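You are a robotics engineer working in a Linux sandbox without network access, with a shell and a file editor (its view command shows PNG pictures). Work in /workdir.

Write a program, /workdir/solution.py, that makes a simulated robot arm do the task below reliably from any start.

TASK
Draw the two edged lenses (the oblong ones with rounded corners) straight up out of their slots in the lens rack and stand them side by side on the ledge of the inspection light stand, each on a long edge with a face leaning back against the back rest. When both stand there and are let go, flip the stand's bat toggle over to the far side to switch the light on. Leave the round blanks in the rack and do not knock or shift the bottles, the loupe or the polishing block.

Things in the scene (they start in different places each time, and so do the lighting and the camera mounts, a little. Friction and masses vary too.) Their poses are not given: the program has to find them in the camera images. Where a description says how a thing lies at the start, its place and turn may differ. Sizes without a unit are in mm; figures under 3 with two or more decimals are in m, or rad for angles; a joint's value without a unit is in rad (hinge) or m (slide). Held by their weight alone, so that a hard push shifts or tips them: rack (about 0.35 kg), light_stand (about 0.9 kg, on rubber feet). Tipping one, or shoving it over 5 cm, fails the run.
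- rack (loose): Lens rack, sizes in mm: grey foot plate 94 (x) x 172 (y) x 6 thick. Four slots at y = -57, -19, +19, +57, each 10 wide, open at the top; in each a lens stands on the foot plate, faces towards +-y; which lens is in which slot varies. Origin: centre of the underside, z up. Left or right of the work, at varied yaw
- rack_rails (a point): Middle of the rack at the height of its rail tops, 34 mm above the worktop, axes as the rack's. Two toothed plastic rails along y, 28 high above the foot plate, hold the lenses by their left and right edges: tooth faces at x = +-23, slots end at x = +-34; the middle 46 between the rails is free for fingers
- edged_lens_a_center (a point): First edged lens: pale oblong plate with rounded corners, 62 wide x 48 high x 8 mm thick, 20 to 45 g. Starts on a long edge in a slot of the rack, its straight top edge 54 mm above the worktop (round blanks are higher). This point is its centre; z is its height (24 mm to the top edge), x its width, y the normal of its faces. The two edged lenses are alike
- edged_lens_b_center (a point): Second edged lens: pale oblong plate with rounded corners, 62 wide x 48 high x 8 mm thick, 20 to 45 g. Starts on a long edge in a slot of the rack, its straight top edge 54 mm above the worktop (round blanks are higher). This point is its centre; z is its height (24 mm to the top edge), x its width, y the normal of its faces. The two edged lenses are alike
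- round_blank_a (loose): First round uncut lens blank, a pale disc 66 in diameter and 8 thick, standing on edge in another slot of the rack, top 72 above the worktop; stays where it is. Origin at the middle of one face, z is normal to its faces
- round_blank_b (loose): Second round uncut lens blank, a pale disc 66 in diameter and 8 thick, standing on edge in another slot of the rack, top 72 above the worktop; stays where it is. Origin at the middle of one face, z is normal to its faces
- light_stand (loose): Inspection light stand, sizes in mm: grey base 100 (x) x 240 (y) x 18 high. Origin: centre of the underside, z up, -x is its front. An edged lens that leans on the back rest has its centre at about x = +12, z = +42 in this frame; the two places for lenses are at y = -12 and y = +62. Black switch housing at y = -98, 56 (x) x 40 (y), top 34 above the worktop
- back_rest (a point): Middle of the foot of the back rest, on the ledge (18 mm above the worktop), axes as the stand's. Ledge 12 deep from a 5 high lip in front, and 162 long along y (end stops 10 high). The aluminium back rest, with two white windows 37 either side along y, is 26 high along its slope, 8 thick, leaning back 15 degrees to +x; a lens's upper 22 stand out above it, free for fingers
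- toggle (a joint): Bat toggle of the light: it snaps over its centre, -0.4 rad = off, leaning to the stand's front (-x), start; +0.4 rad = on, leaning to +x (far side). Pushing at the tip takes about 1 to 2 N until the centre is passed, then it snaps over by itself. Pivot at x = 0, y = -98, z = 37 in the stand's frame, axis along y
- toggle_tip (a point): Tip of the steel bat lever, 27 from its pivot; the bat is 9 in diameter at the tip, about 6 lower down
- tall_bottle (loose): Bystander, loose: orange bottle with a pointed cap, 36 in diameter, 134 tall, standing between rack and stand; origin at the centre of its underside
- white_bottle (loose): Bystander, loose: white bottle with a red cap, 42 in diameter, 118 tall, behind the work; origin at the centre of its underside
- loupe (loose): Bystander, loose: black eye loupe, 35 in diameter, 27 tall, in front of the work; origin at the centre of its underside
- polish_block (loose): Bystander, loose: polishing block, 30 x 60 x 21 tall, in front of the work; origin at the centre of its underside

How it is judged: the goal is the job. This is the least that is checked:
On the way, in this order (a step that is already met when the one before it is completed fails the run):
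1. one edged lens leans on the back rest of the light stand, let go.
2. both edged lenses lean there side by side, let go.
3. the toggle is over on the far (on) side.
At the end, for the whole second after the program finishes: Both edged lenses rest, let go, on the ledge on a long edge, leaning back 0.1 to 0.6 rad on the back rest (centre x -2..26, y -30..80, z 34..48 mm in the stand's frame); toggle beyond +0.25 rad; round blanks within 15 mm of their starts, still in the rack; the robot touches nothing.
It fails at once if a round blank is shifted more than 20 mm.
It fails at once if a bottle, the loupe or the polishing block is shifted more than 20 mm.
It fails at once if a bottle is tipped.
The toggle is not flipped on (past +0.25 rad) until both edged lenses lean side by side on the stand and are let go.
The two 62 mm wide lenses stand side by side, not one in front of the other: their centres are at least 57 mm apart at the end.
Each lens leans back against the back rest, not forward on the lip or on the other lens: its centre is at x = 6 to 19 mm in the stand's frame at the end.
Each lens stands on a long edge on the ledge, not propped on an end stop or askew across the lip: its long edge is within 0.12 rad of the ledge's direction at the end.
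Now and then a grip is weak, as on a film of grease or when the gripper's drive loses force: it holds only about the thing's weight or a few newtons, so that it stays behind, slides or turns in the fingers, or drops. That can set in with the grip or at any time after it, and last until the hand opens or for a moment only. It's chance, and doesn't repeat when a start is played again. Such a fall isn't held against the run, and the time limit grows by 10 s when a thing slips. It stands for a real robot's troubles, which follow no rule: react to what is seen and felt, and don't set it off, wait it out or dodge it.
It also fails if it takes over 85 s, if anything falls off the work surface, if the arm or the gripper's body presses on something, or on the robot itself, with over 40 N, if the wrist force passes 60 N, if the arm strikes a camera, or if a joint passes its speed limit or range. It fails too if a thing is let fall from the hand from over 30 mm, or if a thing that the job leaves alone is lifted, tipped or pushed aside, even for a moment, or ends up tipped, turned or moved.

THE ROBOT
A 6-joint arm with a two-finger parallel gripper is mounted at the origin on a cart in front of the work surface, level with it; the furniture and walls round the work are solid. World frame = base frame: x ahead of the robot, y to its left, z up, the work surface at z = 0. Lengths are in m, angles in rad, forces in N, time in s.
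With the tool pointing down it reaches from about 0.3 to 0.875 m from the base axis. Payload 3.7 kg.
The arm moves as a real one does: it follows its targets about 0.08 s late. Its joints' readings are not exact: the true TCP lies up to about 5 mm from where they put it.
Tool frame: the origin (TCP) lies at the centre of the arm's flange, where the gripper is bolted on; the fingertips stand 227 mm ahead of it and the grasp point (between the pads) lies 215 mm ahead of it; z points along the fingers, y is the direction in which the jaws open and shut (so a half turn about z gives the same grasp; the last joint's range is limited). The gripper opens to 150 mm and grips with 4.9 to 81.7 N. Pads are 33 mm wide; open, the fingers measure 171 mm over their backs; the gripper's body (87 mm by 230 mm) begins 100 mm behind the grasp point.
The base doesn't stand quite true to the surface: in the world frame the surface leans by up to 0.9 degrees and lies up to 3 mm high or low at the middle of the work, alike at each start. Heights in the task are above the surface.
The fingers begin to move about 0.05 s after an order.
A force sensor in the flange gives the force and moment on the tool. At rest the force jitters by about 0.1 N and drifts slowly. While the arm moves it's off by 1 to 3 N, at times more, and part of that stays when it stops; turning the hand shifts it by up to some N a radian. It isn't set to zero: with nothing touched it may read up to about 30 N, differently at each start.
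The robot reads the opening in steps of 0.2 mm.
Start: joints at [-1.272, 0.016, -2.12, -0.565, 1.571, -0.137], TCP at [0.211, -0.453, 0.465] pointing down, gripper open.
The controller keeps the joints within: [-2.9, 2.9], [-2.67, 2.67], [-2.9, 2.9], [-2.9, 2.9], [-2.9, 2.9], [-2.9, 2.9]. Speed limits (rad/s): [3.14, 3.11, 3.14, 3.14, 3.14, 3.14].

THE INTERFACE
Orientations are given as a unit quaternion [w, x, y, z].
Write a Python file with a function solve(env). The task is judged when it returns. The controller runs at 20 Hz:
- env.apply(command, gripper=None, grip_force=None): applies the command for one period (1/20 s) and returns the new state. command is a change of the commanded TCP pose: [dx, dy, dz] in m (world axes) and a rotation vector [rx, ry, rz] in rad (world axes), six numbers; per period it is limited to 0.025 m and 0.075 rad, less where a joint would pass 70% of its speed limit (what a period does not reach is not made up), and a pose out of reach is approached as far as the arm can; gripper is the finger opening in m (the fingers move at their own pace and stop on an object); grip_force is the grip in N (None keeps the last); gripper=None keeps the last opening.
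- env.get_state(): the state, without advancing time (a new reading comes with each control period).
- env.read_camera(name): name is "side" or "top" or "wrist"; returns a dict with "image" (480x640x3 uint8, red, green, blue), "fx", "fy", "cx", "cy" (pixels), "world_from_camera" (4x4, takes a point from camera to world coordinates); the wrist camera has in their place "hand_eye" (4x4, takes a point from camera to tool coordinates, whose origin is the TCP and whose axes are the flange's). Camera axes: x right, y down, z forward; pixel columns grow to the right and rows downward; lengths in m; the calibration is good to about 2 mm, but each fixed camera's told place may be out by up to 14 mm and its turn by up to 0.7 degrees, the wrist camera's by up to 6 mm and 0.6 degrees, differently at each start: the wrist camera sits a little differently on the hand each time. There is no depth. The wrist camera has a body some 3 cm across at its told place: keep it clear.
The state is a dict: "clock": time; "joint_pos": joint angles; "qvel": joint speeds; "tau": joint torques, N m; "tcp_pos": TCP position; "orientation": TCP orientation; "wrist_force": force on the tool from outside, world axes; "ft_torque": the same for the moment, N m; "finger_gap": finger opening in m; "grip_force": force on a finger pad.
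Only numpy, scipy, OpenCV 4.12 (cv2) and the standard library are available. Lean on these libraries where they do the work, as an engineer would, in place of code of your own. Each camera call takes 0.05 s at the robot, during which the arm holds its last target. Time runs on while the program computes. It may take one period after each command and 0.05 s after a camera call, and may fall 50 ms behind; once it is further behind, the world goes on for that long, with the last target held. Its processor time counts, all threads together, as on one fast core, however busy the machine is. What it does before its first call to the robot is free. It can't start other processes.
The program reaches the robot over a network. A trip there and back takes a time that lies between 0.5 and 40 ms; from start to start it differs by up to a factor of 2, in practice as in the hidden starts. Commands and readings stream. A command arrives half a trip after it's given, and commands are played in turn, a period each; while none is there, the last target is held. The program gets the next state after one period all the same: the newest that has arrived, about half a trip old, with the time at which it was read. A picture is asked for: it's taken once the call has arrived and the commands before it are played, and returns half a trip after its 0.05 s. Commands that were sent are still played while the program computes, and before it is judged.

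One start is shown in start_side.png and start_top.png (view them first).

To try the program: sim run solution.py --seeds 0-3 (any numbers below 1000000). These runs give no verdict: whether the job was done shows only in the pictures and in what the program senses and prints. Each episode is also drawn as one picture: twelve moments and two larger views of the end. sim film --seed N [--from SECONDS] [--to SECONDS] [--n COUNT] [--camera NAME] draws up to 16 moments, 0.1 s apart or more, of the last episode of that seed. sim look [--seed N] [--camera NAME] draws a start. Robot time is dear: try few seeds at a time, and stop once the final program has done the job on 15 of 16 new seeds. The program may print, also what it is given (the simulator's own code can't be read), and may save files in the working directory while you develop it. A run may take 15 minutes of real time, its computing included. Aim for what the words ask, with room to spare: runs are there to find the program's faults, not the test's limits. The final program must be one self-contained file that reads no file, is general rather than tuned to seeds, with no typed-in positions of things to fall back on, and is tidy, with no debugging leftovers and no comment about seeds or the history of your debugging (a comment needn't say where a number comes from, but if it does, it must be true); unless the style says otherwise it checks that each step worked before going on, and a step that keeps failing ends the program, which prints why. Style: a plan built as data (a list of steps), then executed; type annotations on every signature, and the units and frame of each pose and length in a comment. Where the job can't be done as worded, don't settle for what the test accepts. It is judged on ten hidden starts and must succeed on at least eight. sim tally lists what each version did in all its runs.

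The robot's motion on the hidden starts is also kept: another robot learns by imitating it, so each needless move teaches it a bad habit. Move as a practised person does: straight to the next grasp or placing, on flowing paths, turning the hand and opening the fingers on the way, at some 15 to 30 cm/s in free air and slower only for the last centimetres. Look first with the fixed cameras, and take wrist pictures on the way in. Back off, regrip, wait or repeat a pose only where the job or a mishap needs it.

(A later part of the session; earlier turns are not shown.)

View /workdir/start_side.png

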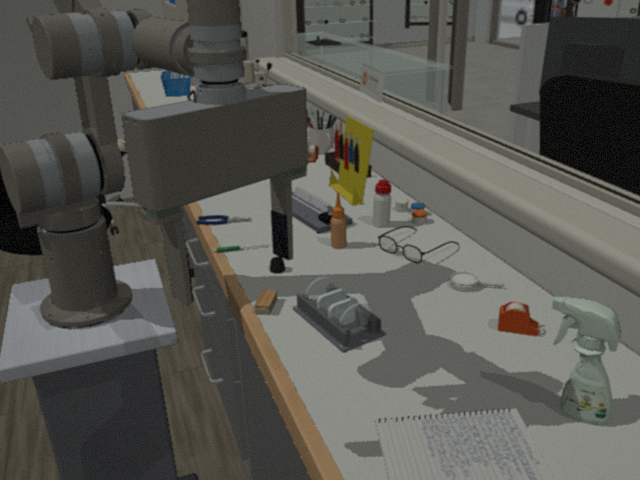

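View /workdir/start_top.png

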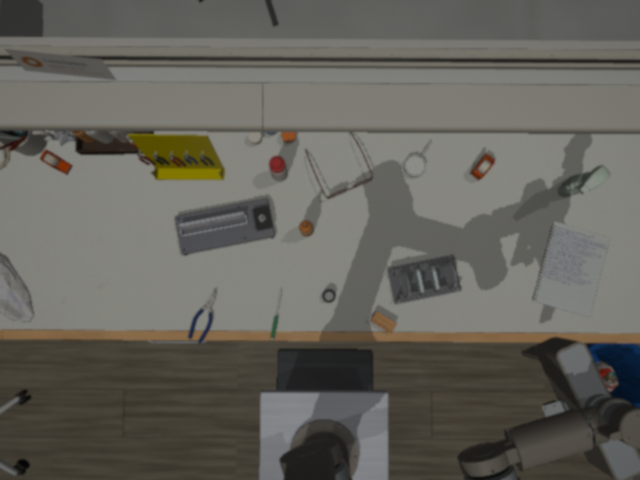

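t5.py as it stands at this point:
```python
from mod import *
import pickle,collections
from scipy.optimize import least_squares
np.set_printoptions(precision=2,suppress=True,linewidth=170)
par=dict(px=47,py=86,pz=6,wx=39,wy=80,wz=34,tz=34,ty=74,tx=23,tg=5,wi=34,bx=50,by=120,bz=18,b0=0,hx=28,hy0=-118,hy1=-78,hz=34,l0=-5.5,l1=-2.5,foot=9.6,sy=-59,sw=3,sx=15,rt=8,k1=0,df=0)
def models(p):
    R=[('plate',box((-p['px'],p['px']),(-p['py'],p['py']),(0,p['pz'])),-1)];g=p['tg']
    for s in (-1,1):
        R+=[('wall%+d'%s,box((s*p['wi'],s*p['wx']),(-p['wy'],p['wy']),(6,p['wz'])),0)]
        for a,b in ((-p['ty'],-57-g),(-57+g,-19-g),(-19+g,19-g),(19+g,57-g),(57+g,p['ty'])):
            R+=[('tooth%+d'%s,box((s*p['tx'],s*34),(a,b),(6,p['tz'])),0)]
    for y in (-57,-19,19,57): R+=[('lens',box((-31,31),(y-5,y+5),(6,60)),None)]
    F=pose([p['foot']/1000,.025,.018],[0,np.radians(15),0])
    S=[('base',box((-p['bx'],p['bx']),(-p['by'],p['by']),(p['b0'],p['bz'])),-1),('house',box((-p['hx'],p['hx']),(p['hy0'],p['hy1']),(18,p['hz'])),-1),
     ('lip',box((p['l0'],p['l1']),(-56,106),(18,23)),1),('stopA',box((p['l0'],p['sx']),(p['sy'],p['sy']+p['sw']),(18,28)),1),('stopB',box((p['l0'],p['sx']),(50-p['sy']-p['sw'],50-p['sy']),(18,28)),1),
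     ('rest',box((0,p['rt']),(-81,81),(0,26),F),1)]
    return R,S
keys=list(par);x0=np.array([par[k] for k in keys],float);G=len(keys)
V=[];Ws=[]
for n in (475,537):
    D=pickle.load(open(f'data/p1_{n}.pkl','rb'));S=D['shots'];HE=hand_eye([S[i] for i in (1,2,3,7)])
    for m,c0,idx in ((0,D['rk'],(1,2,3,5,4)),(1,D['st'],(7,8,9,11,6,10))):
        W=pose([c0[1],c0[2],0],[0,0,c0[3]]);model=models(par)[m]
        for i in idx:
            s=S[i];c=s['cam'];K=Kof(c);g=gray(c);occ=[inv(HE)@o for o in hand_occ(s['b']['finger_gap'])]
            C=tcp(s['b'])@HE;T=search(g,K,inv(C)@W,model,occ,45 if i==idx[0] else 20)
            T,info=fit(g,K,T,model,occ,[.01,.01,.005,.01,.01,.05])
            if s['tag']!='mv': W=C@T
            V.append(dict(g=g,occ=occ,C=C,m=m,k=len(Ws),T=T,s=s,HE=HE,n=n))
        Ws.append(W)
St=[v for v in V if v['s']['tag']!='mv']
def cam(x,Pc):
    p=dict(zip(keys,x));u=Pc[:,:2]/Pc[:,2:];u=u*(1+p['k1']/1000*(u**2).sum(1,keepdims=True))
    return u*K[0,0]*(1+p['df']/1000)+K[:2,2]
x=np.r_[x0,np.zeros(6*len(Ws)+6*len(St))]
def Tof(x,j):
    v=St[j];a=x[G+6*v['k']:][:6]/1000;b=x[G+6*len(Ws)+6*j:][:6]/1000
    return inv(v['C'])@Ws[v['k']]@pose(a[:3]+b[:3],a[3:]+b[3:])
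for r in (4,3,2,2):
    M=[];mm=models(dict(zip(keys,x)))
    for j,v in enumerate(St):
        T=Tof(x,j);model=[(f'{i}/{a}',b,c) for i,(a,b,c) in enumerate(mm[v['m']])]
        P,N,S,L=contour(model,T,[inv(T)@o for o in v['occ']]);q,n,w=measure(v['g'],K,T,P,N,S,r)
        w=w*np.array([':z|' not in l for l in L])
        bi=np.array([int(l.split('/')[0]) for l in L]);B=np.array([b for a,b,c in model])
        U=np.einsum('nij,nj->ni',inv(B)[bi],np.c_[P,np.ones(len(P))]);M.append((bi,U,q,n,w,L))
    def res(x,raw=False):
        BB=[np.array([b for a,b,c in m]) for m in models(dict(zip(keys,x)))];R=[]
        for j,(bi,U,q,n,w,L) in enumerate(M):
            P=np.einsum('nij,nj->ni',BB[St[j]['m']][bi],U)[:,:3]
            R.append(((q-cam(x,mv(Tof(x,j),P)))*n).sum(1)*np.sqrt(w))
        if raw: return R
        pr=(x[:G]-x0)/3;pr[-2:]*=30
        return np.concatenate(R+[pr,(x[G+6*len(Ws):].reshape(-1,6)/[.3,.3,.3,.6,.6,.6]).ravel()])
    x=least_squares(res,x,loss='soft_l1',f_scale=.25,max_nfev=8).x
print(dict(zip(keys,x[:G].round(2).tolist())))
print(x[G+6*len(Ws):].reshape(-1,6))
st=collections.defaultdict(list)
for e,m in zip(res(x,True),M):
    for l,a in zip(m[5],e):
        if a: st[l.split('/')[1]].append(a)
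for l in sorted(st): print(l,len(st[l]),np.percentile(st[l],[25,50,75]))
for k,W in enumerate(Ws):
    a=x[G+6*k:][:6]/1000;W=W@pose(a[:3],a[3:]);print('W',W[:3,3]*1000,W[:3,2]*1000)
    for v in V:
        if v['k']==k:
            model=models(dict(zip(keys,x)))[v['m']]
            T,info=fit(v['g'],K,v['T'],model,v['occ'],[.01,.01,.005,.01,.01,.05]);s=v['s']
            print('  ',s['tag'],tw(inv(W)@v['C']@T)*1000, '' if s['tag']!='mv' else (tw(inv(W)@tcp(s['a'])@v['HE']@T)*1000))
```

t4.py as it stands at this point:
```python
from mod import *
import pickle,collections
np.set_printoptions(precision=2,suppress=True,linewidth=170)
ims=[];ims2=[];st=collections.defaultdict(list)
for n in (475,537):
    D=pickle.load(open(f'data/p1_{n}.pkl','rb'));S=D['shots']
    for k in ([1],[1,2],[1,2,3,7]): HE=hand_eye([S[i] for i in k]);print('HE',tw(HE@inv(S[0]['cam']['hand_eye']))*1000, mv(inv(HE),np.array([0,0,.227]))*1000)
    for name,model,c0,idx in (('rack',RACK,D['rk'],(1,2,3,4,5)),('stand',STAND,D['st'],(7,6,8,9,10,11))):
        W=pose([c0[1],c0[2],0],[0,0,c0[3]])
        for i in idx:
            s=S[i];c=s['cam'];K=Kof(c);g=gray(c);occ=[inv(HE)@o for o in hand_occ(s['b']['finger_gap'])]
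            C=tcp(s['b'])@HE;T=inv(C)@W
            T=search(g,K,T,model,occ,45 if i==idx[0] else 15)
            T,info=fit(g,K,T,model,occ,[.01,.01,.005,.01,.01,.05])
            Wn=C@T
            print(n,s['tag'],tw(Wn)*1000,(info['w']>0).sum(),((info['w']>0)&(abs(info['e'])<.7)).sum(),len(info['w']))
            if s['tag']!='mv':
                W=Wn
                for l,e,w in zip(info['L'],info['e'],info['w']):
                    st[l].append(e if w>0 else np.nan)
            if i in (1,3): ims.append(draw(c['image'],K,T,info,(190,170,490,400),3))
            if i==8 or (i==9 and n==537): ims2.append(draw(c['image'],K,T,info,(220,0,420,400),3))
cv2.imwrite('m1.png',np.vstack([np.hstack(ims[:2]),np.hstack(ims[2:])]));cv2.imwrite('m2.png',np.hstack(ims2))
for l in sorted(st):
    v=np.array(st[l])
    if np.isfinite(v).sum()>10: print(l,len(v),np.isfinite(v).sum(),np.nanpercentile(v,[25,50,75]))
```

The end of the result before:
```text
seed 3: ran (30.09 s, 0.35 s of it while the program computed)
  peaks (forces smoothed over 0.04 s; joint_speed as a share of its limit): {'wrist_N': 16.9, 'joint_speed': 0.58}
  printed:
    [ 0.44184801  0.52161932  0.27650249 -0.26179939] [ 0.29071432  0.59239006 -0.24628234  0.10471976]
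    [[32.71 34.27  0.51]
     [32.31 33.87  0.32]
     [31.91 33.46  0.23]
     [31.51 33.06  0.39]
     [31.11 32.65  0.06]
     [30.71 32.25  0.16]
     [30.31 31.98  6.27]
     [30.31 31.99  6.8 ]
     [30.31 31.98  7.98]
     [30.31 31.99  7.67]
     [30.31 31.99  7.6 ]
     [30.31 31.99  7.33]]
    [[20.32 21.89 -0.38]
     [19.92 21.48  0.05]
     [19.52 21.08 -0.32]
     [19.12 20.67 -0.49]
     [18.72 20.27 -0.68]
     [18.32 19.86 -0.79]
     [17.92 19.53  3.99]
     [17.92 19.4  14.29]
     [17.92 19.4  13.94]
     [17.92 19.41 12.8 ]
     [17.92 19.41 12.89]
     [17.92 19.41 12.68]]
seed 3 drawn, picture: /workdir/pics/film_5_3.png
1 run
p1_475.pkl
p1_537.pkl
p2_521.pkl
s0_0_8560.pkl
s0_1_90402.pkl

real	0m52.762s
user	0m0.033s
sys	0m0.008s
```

```bash
cd /workdir; python3 - <<'E'
s=open('t5.py').read()
s=s.replace("for n in (475,537):","for n in (475,537,521):").replace("D=pickle.load(open(f'data/p1_{n}.pkl','rb'));S=D['shots'];HE=hand_eye([S[i] for i in (1,2,3,7)])","D=pickle.load(open(f'data/p{1+(n==521)}_{n}.pkl','rb'));S=D['shots'];HE=hand_eye([S[i] for i in ((1,2,3,7) if n!=521 else (0,1,4,8))])")
s=s.replace("(1,2,3,5,4))","(1,2,3,5) if n!=521 else range(7))").replace("(7,8,9,11,6,10))","(7,8,9,11) if n!=521 else range(7,15))")
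s=s.replace("wx=39","wx=38").replace("pr=(x[:G]-x0)/3;pr[-2:]*=30","pr=(x[:G]-x0)/np.array([.01 if k in FIX else 3 for k in keys]);pr[-2:]*=.3")
s=s.replace("keys=list(par)","import sys;FIX=sys.argv[1].split(',')\nkeys=list(par)")
s=s.replace("for r in (4,3,2,2)","for r in (3,3,2,2)")
s+='''
ims=[];ims2=[]
for j,v in enumerate(St):
    if v['n']==521:
        T=Tof(x,j);model=models(dict(zip(keys,x)))[v['m']]
        P,N,S,L=contour(model,T,[inv(T)@o for o in v['occ']]);q,n,w=measure(v['g'],K,T,P,N,S,2)
        info=dict(P=P,q=q,w=w,e=((q-proj(K,mv(T,P)))*n).sum(1));u=proj(K,mv(T,np.array([0,0,.02]))).astype(int)
        if v['m']==0: u=np.clip(u,[150,100],[490,380]);ims.append(draw(v['s']['cam']['image'],K,T,info,(u[0]-150,u[1]-100,u[0]+150,u[1]+100),3))
        else: u=np.clip(u,[150,150],[490,330]);ims2.append(draw(v['s']['cam']['image'],K,T,info,(u[0]-150,u[1]-150,u[0]+150,u[1]+150),2))
cv2.imwrite('m1.png',np.vstack([np.hstack(ims[i:i+2]) for i in (0,2,4)]));cv2.imwrite('m2.png',np.vstack([np.hstack(ims2[i:i+3]) for i in (0,3,5)]))
'''
open('t5.py','w').write(s)
E
time python3 t5.py tx,wi,wz,pz,hy1,rt,sx
```

View /workdir/m1.png

View /workdir/m2.png

```text
{'px': 46.98, 'py': 85.81, 'pz': 6.0, 'wx': 38.92, 'wy': 80.0, 'wz': 34.0, 'tz': 34.12, 'ty': 73.8, 'tx': 23.1, 'tg': 5.08, 'wi': 34.0, 'bx': 50.2, 'by': 119.86, 'bz': 15.01, 'b0': 0.13, 'hx': 27.86, 'hy0': -117.52, 'hy1': -78.0, 'hz': 32.75, 'l0': -5.62, 'l1': -2.77, 'foot': 10.36, 'sy': -58.82, 'sw': 2.05, 'sx': 15.0, 'rt': 7.12, 'k1': 0.18, 'df': 1.21}
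[[-0.15 -0.07  0.31  0.05  0.03  0.21]
 [ 0.07  0.04  0.02  0.06  0.05  0.24]
 [ 0.15  0.15 -0.27  0.08  0.01  0.15]
 [-0.09 -0.07 -0.04  0.03  0.05  0.09]
 [-0.13  0.12  0.09 -0.01 -0.02 -0.04]
 [ 0.17 -0.22 -0.03 -0.02  0.03 -0.05]
 [-0.41 -0.68  0.03 -0.07  0.04 -0.72]
 [ 0.19  0.77  0.36 -0.02  0.03  0.07]
 [-0.24  0.02  0.02  0.01  0.    0.03]
 [ 0.09  0.02 -0.02 -0.01  0.01  0.01]
 [ 0.38 -0.01 -0.06  0.01  0.01  0.14]
 [-0.14 -0.03  0.    0.01 -0.02  0.02]
 [ 0.07  0.18 -0.03 -0.01 -0.   -0.04]
 [ 0.16 -0.35  0.17 -0.05  0.03 -0.29]
 [-0.72 -0.67 -0.04 -0.02  0.09 -0.39]
 [ 0.04  0.65  0.39 -0.03  0.02  0.04]
 [-0.01  0.34  0.05 -0.01 -0.07 -0.13]
 [ 0.41  0.99  0.06 -0.01 -0.11 -0.08]
 [ 0.51  0.74  0.84  0.05 -0.15  0.04]
 [-0.37 -0.06 -0.08 -0.06 -0.02 -0.16]
 [ 1.08 -1.54 -0.01  0.01 -0.19  0.16]
 [-0.15 -0.13 -0.25  0.01 -0.12 -0.05]
 [-0.76 -0.35 -0.24 -0.    0.02 -0.02]
 [-0.21  0.21  0.29 -0.04 -0.07 -0.  ]
 [ 1.1  -0.06 -0.49 -0.02 -0.03  0.01]
 [-0.74 -0.32  0.49 -0.08 -0.05 -0.26]
 [ 0.33  1.14 -0.45  0.01 -0.   -0.04]
 [-0.08  0.07  0.2  -0.   -0.04 -0.03]
 [-0.27 -0.48  0.08 -0.02 -0.03 -0.09]
 [-0.54  0.28  0.56 -0.09 -0.07 -0.65]
 [ 0.57 -0.33  0.01 -0.02 -0.02  0.09]]
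base:x|y+z+ 148 [-0.14 -0.03  0.16]
base:x|y+z- 32 [-0.11 -0.04  0.09]
base:x|y-z+ 61 [-0.05  0.22  0.38]
base:x|y-z- 64 [-0.18 -0.09 -0.04]
base:y|z+x+ 536 [-0.15 -0.03  0.19]
base:y|z+x- 799 [-0.15 -0.02  0.21]
base:y|z-x+ 317 [-0.28 -0.05  0.55]
base:y|z-x- 75 [-0.09 -0.01  0.06]
house:x|y+z+ 7 [-0.65 -0.56 -0.34]
house:x|y+z- 119 [-0.89 -0.19  0.03]
house:x|y-z+ 83 [-0.16 -0.09  0.1 ]
house:x|y-z- 34 [-0.02  0.03  0.12]
house:y|z+x+ 93 [0.   0.11 0.27]
house:y|z+x- 104 [-0.22 -0.07  0.19]
house:y|z-x+ 23 [-0.58 -0.23  0.26]
house:y|z-x- 11 [-0.38 -0.27 -0.2 ]
lip:y|z+x+ 131 [-0.1   0.27  0.66]
lip:y|z+x- 464 [-0.11  0.01  0.3 ]
lip:y|z-x+ 415 [-0.62 -0.11  0.4 ]
lip:y|z-x- 88 [-0.92 -0.67 -0.04]
plate:x|y+z+ 408 [-0.12 -0.02  0.18]
plate:x|y-z+ 396 [-0.14 -0.02  0.13]
plate:y|z+x+ 168 [-0.13  0.06  0.2 ]
plate:y|z+x- 161 [-0.34 -0.21 -0.02]
plate:y|z-x+ 669 [-0.09 -0.01  0.19]
rest:x|y+z+ 4 [0.34 0.42 0.6 ]
rest:x|y-z+ 3 [-0.7  -0.65 -0.39]
rest:y|z+x+ 458 [-0.42 -0.08  0.14]
rest:y|z-x- 350 [-0.74 -0.13  0.27]
stopA:x|y+z+ 20 [0.45 0.57 0.69]
stopA:x|y+z- 16 [-1.53 -1.3   0.67]
stopA:x|y-z+ 17 [-0.5  -0.22  0.16]
stopA:x|y-z- 22 [-0.43 -0.24 -0.07]
stopB:x|y+z+ 34 [0.07 0.17 0.87]
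stopB:x|y+z- 5 [-0.89 -0.82 -0.77]
stopB:x|y-z+ 5 [-0.7  -0.67 -0.62]
stopB:x|y-z- 20 [-1.42 -1.   -0.78]
tooth+1:x|y+z+ 75 [-0.43 -0.01  0.32]
tooth+1:x|y+z- 2 [0.28 0.28 0.29]
tooth+1:x|y-z+ 90 [-0.22  0.15  0.49]
tooth+1:y|z+x+ 64 [-0.94 -0.76  0.92]
tooth+1:y|z+x- 314 [-0.22  0.04  0.43]
tooth+1:y|z-x- 37 [-0.28 -0.24 -0.1 ]
tooth-1:x|y+z+ 58 [-0.93 -0.17  0.23]
tooth-1:x|y+z- 2 [0.36 0.37 0.37]
tooth-1:x|y-z+ 69 [-0.56 -0.17  0.26]
tooth-1:y|z+x- 202 [-0.41 -0.03  0.94]
tooth-1:y|z-x+ 224 [-0.52 -0.33 -0.02]
wall+1:y|z+x+ 147 [-0.74  0.27  0.45]
wall+1:y|z+x- 458 [-0.4  -0.03  0.33]
wall+1:y|z-x+ 623 [-0.16 -0.03  0.13]
wall+1:y|z-x- 11 [-0.82  0.08  0.44]
wall-1:y|z+x- 395 [-0.21 -0.05  0.41]
wall-1:y|z-x+ 9 [0.03 0.38 1.46]
W [489.84 123.46  -2.62] [ 17.58  -9.57 999.8 ]
   rack_hi [-0.03 -0.18  1.38  8.54  4.8   1.19] 
   rack_mid [0.11 0.05 0.62 3.2  6.14 1.92] 
   rack_lo [0.25 0.13 0.17 5.04 0.93 0.81] 
   rack_up [-0.11 -0.11  0.44  3.15  7.75  1.43] 
W [ 465.32 -156.65   -5.35] [-17.41 -20.02 999.65]
   stand_hi [-0.09  0.05  0.69 -4.74 -1.93  0.21] 
   stand_mid [ 0.06 -0.42 -0.26 -8.01  3.61  0.74] 
   stand_tilt [-0.18 -1.4   0.73 15.43 -1.97 -7.58] 
   toggle [0.1  0.72 1.11 1.56 5.38 0.86] 
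W [498.62 110.45  -3.15] [ -2.47 -15.14 999.88]
   rack_hi [-0.12  0.02  0.83  0.14  4.02  0.65] 
   rack_mid [ 0.18  0.03  0.49 -0.04  1.89  0.33] 
   rack_lo [ 0.45  0.03  0.3  -1.86  1.36  0.98] 
   rack_up [-0.03 -0.04  0.53  0.83  1.28  0.23] 
W [ 532.36 -240.3    -5.61] [-12.28 -27.67 999.54]
   stand_hi [ 0.06  0.01  0.19 -2.99  1.01 -0.07] 
   stand_mid [ 0.1  -0.64  0.03 -8.69  3.52 -0.58] 
   stand_tilt [-0.76 -1.2   0.33 10.71  7.62 -2.9 ] 
   toggle [-0.04  0.59  1.13  1.48  1.96  0.86] 
W [ 586.03 -231.28   -4.52] [ -6.01 -15.69 999.86]
   rack [ 0.23  0.44  0.76 -8.08 -8.55 -0.48] 
   rack [ 0.58  1.05  0.37 -5.84 -0.84 -1.72] 
   rack [  0.65   0.75   0.81   7.1  -24.44   0.22] 
   rack [-0.28 -0.04  0.28 -4.57 -2.27 -0.84] 
   rack [  1.39  -1.45   0.52   3.96 -22.58   1.05] 
   rack [  0.06  -0.17  -0.14   0.76 -11.18  -0.04] 
   rack [-0.81 -0.33  0.04 -0.44  7.67 -0.1 ] 
W [517.22 286.7   -2.57] [ -1.67 -21.01 999.78]
   stand [ -0.05   5.52   1.61 -14.72  -9.21   0.69] 
   stand [ 1.19  4.56 -0.37 -3.92 -3.29 -0.61] 
   stand [-0.34  5.17  2.47 -2.34 -5.69 -0.6 ] 
   stand [ -2.67   2.53   3.     2.58 -10.42  -1.13] 
   stand [  0.15  -0.18   2.76 -14.71 -15.61  -0.2 ] 
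   stand [-0.24 -0.43  0.89 -0.55 -8.75 -3.26] 
   stand [ -0.17   0.06   1.96   7.36 -10.94  -6.35] 
   stand [ 0.64 -0.32  0.34 -1.15 -3.09  0.71] 

real	0m18.458s
user	0m32.757s
sys	0m0.519s
```

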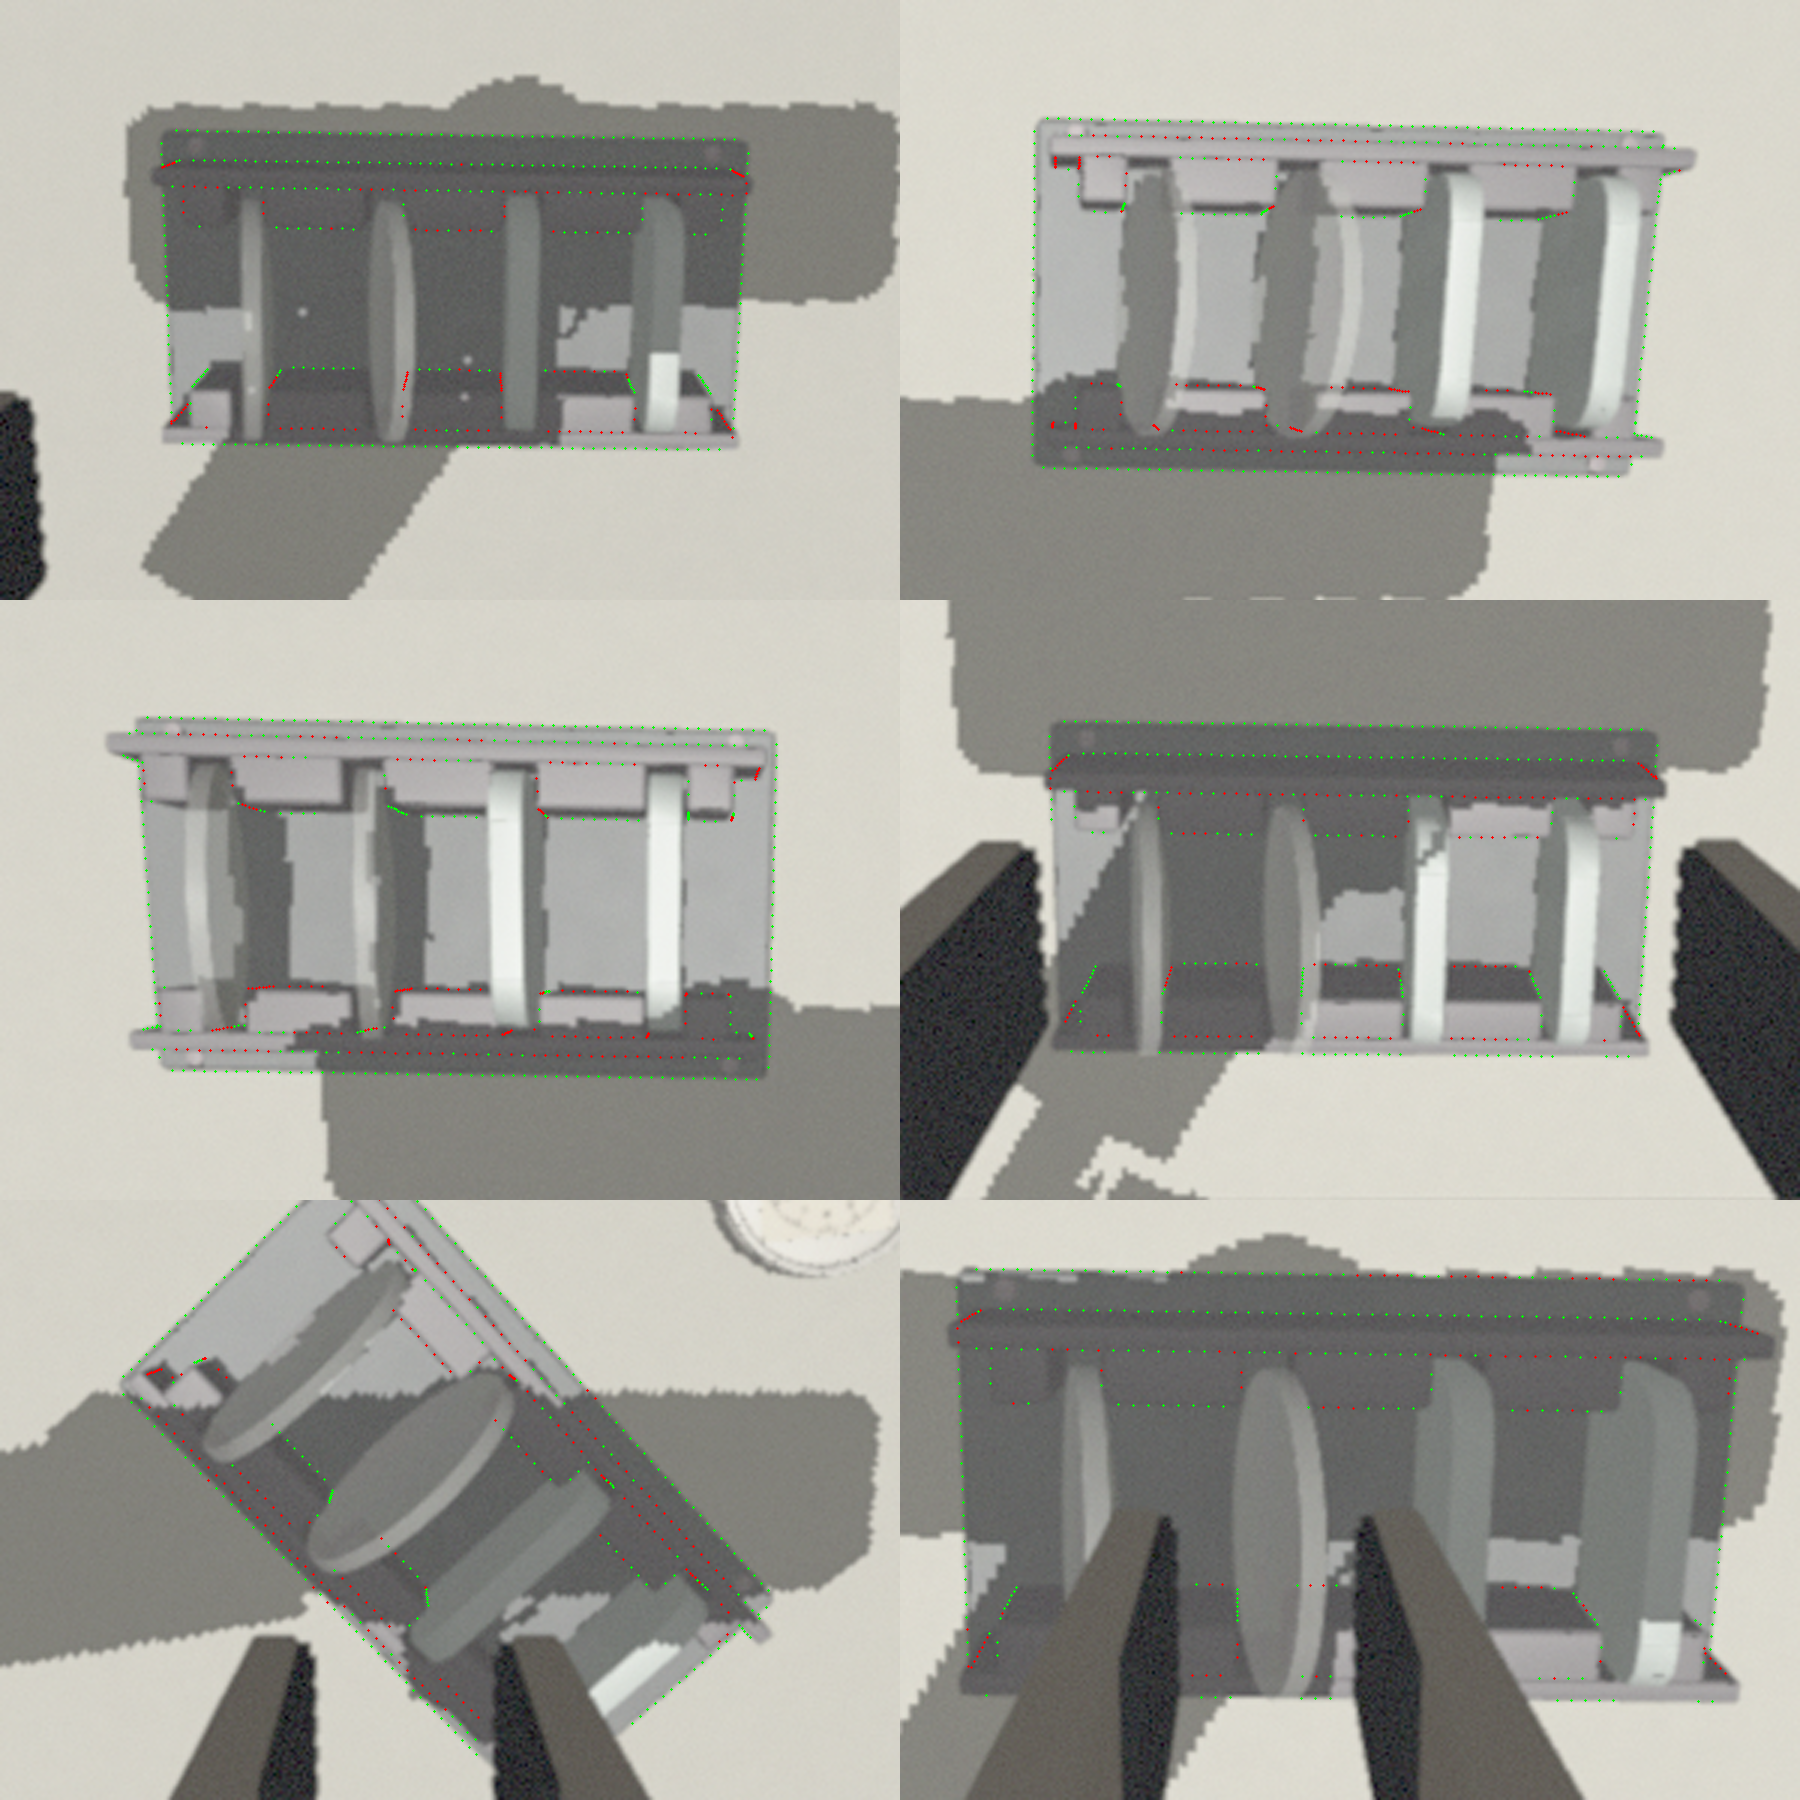

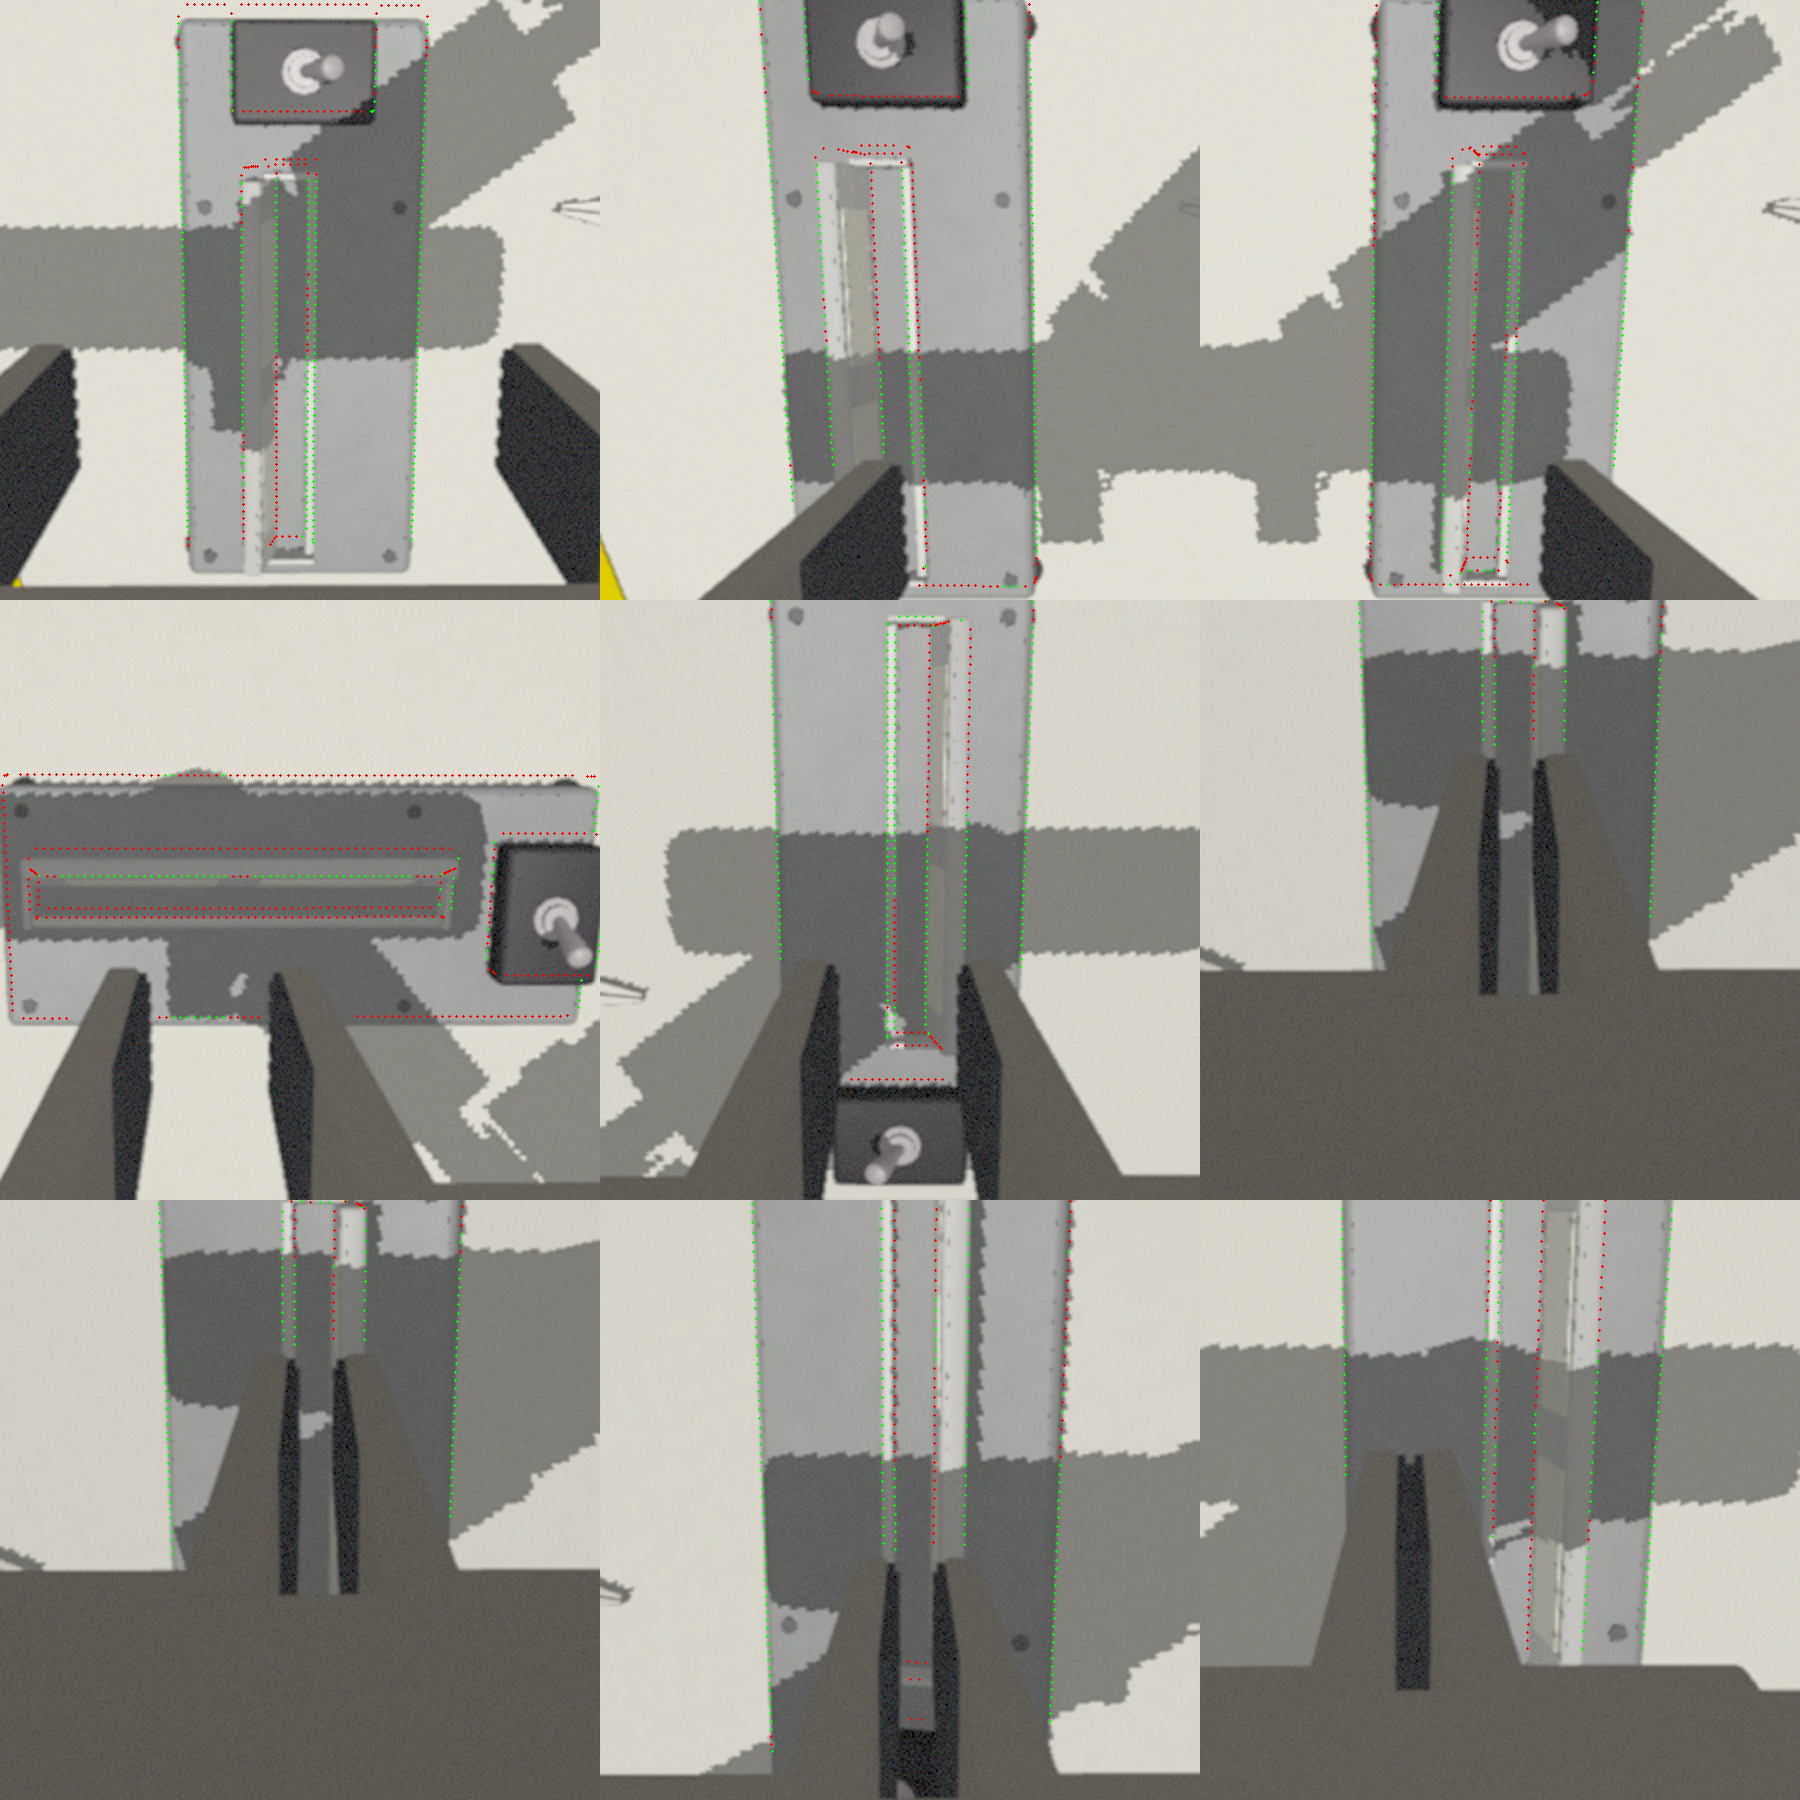

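```bash
cd /workdir; python3 - <<'E'
s=open('t5.py').read()
s=s.replace("k1=0,df=0)","ox=2.8,oy=0,oz=-2.4,rx=0,ry=0,rz=0,nx=0,ny=-7,k1=0,df=0)").replace("wx=38","wx=39").replace("bz=18","bz=16").replace("foot=9.6","foot=10")
s=s.replace("C=tcp(s['b'])@HE;T=search","C=tcp(s['b'])@pose([.0028,0,-.0024])@HE;T=search")
s=s.replace("return inv(v['C'])@Ws","return inv(Cof(x,v))@Ws").replace("def Tof","""def Cof(x,v):
    o=x[G-10:G-4]/1000
    return tcp(v['s']['b'])@pose([0,0,.227])@pose(o[:3],o[3:])@pose([0,0,-.227])@v['HE']
def Wof(x,k):
    a=x[G+6*k:][:6]/1000;return Ws[k]@pose(a[:3],a[3:])
TOUCH=pickle.load(open('data/p2_521.pkl','rb'))['touch']
def extra(x):
    r=[(Wof(x,k)[:2,2]*1000-x[G-4:G-2])/1 for k in range(len(Ws))]
    r+=[[(mv(inv(Wof(x,k)),mv(T,np.array([0,0,.2268])))[2]*1000-z)*3 for k,z,(T,_) in zip((4,5),(34,18),TOUCH)]]
    return np.concatenate(r)
def Tof""")
s=s.replace("R+[pr,","R+[pr,extra(x),").replace("pr[-2:]*=.3","pr[-10:]*=.3")
s=s.replace("T,info=fit(v['g'],K,v['T'],model,v['occ'],[.01,.01,.005,.01,.01,.05]);s=v['s']","v['C']=Cof(x,v);T,info=fit(v['g'],K,inv(v['C'])@W,model,v['occ'],[.01,.01,.005,.003,.003,.05]);s=v['s']")
s=s.replace("print(x[G+6*len(Ws):].reshape(-1,6))","print(extra(x))")
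open('t5.py','w').write(s)
E
time python3 t5.py tx,wi,wz,pz,hy1,sx,k1,df | grep -v '^tooth\|^wall'
```

View /workdir/m2.png

```text
{'px': 46.68, 'py': 85.31, 'pz': 6.0, 'wx': 38.67, 'wy': 80.0, 'wz': 34.0, 'tz': 35.54, 'ty': 73.02, 'tx': 23.19, 'tg': 5.43, 'wi': 34.0, 'bx': 49.92, 'by': 119.7, 'bz': 13.6, 'b0': 1.26, 'hx': 27.81, 'hy0': -117.51, 'hy1': -78.0, 'hz': 30.28, 'l0': -5.49, 'l1': -2.64, 'foot': 10.45, 'sy': -58.57, 'sw': 1.59, 'sx': 15.0, 'rt': 6.9, 'ox': 3.03, 'oy': 0.03, 'oz': 0.04, 'rx': 1.24, 'ry': -2.46, 'rz': -0.24, 'nx': -4.98, 'ny': -18.01, 'k1': 0.0, 'df': 0.01}
[19.83  1.23 -8.97  1.52  2.05  1.65 -5.65 -2.76 -4.41  3.14 -2.08  5.65  0.1  -2.19]
base:x|y+z+ 202 [-0.08 -0.01  0.16]
base:x|y+z- 32 [-0.02  0.02  0.13]
base:x|y-z+ 136 [-0.15 -0.05  0.09]
base:x|y-z- 64 [-0.06 -0.01  0.08]
base:y|z+x+ 531 [-0.1  -0.    0.16]
base:y|z+x- 828 [-0.1  -0.01  0.13]
base:y|z-x+ 377 [-0.31 -0.08  0.39]
base:y|z-x- 74 [-0.13 -0.07  0.01]
house:x|y+z+ 7 [-0.28 -0.27 -0.14]
house:x|y+z- 187 [-0.21 -0.06  0.18]
house:x|y-z+ 134 [-0.12 -0.02  0.16]
house:x|y-z- 34 [-0.11 -0.06 -0.  ]
house:y|z+x+ 94 [-0.06  0.04  0.19]
house:y|z+x- 118 [-0.15 -0.02  0.19]
house:y|z-x+ 34 [-0.21  0.03  0.33]
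house:y|z-x- 12 [-0.54 -0.45 -0.37]
lip:y|z+x+ 73 [-0.41 -0.04  0.56]
lip:y|z+x- 514 [-0.13  0.02  0.3 ]
lip:y|z-x+ 519 [-0.35  0.02  0.35]
lip:y|z-x- 88 [-0.77 -0.59  0.06]
plate:x|y+z+ 396 [-0.12 -0.01  0.11]
plate:x|y-z+ 391 [-0.1   0.01  0.13]
plate:y|z+x+ 165 [-0.25 -0.05  0.06]
plate:y|z+x- 159 [-0.15 -0.02  0.08]
plate:y|z-x+ 654 [-0.08  0.01  0.16]
rest:x|y+z+ 5 [-0.34 -0.27 -0.19]
rest:x|y-z+ 5 [-0.66 -0.38  0.03]
rest:y|z+x+ 506 [-0.39 -0.02  0.33]
rest:y|z-x- 387 [-1.05 -0.    0.47]
stopA:x|y+z+ 25 [0.35 0.46 0.63]
stopA:x|y+z- 31 [-0.77 -0.47  0.57]
stopA:x|y-z+ 29 [-0.4  -0.05  0.22]
stopA:x|y-z- 25 [0.13 0.32 0.47]
stopB:x|y+z+ 39 [-0.23 -0.01  0.06]
stopB:x|y+z- 5 [-0.63 -0.6  -0.6 ]
stopB:x|y-z+ 5 [-0.25 -0.2   0.02]
stopB:x|y-z- 25 [-0.84 -0.34  0.37]
W [492.22 121.32  -0.08] [ 14.85 -16.78 999.75]
   rack_hi [-0.12 -0.1   1.03  0.8  -0.5   1.35] 
   rack_mid [0.17 0.01 0.1  0.39 0.47 1.4 ] 
   rack_lo [ 0.41  0.02 -0.58  0.87  0.13  0.32] 
   rack_up [-0.13 -0.09  0.09  0.17  0.88  0.71] 
W [ 464.38 -159.45   -2.34] [-13.95 -16.5  999.77]
   stand_hi [-0.11  0.27  0.24  0.06 -1.12 -0.11] 
   stand_mid [ 0.08 -0.19 -0.32  0.03 -0.36  0.15] 
   stand_tilt [-0.18 -0.68 -0.31  1.54  2.1  -3.36] 
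   toggle [ 0.09  0.14  0.98 -0.06  0.46  0.73] 
W [501.26 108.58  -0.74] [ -2.93 -16.36 999.86]
   rack_hi [-0.21  0.07  0.58  0.18  0.82  0.27] 
   rack_mid [ 0.2   0.03  0.09 -0.41  0.81 -0.17] 
   rack_lo [ 0.6  -0.06 -0.35 -0.62  1.72  0.57] 
   rack_up [-0.08 -0.04  0.36  0.31  0.57  0.04] 
W [ 532.98 -243.39   -2.59] [-10.63 -20.78 999.73]
   stand_hi [ 0.08  0.39 -0.08  0.59 -0.78  0.16] 
   stand_mid [ 0.06 -0.31 -0.07 -0.07 -0.71  0.05] 
   stand_tilt [-0.53 -0.36 -0.67  1.21  2.49 -1.54] 
   toggle [-0.12  0.09  0.78  0.17 -0.18  1.38] 
W [ 589.07 -230.44   -2.23] [ -9.38 -14.87 999.85]
   rack [ 0.11  0.    0.67  0.11 -0.34 -0.43] 
   rack [-0.04  1.1   0.18  0.54  2.31 -1.08] 
   rack [ 0.02  0.03  1.66 -0.24  1.98  0.33] 
   rack [-0.02 -0.41  0.11 -1.09  0.84  0.32] 
   rack [ 0.13  0.25  0.18  1.09  0.36 -2.38] 
   rack [ 0.11 -0.44 -0.72  0.12 -1.17  0.44] 
   rack [-0.32 -0.73 -0.57 -0.53  1.9   0.43] 
W [518.11 289.11   2.17] [ -7.05 -12.36 999.9 ]
   stand [-0.1   0.38  0.27 -0.54 -1.09  1.04] 
   stand [ 0.4  -0.15 -0.97  0.53 -0.8   0.25] 
   stand [-0.05 -0.03  0.08 -0.81  2.12  0.29] 
   stand [-0.04  0.25  0.28  0.27  0.98 -0.01] 
   stand [-0.47 -0.11  0.19 -0.8  -0.84 -0.27] 
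   stand [-0.04  0.02 -0.29  0.56  1.59 -2.11] 
   stand [-0.06  0.03  0.34  2.5   2.33 -3.17] 
   stand [ 0.08 -0.17 -1.33  0.02 -1.44  0.4 ] 

real	0m22.776s
user	0m36.890s
sys	0m0.524s
```

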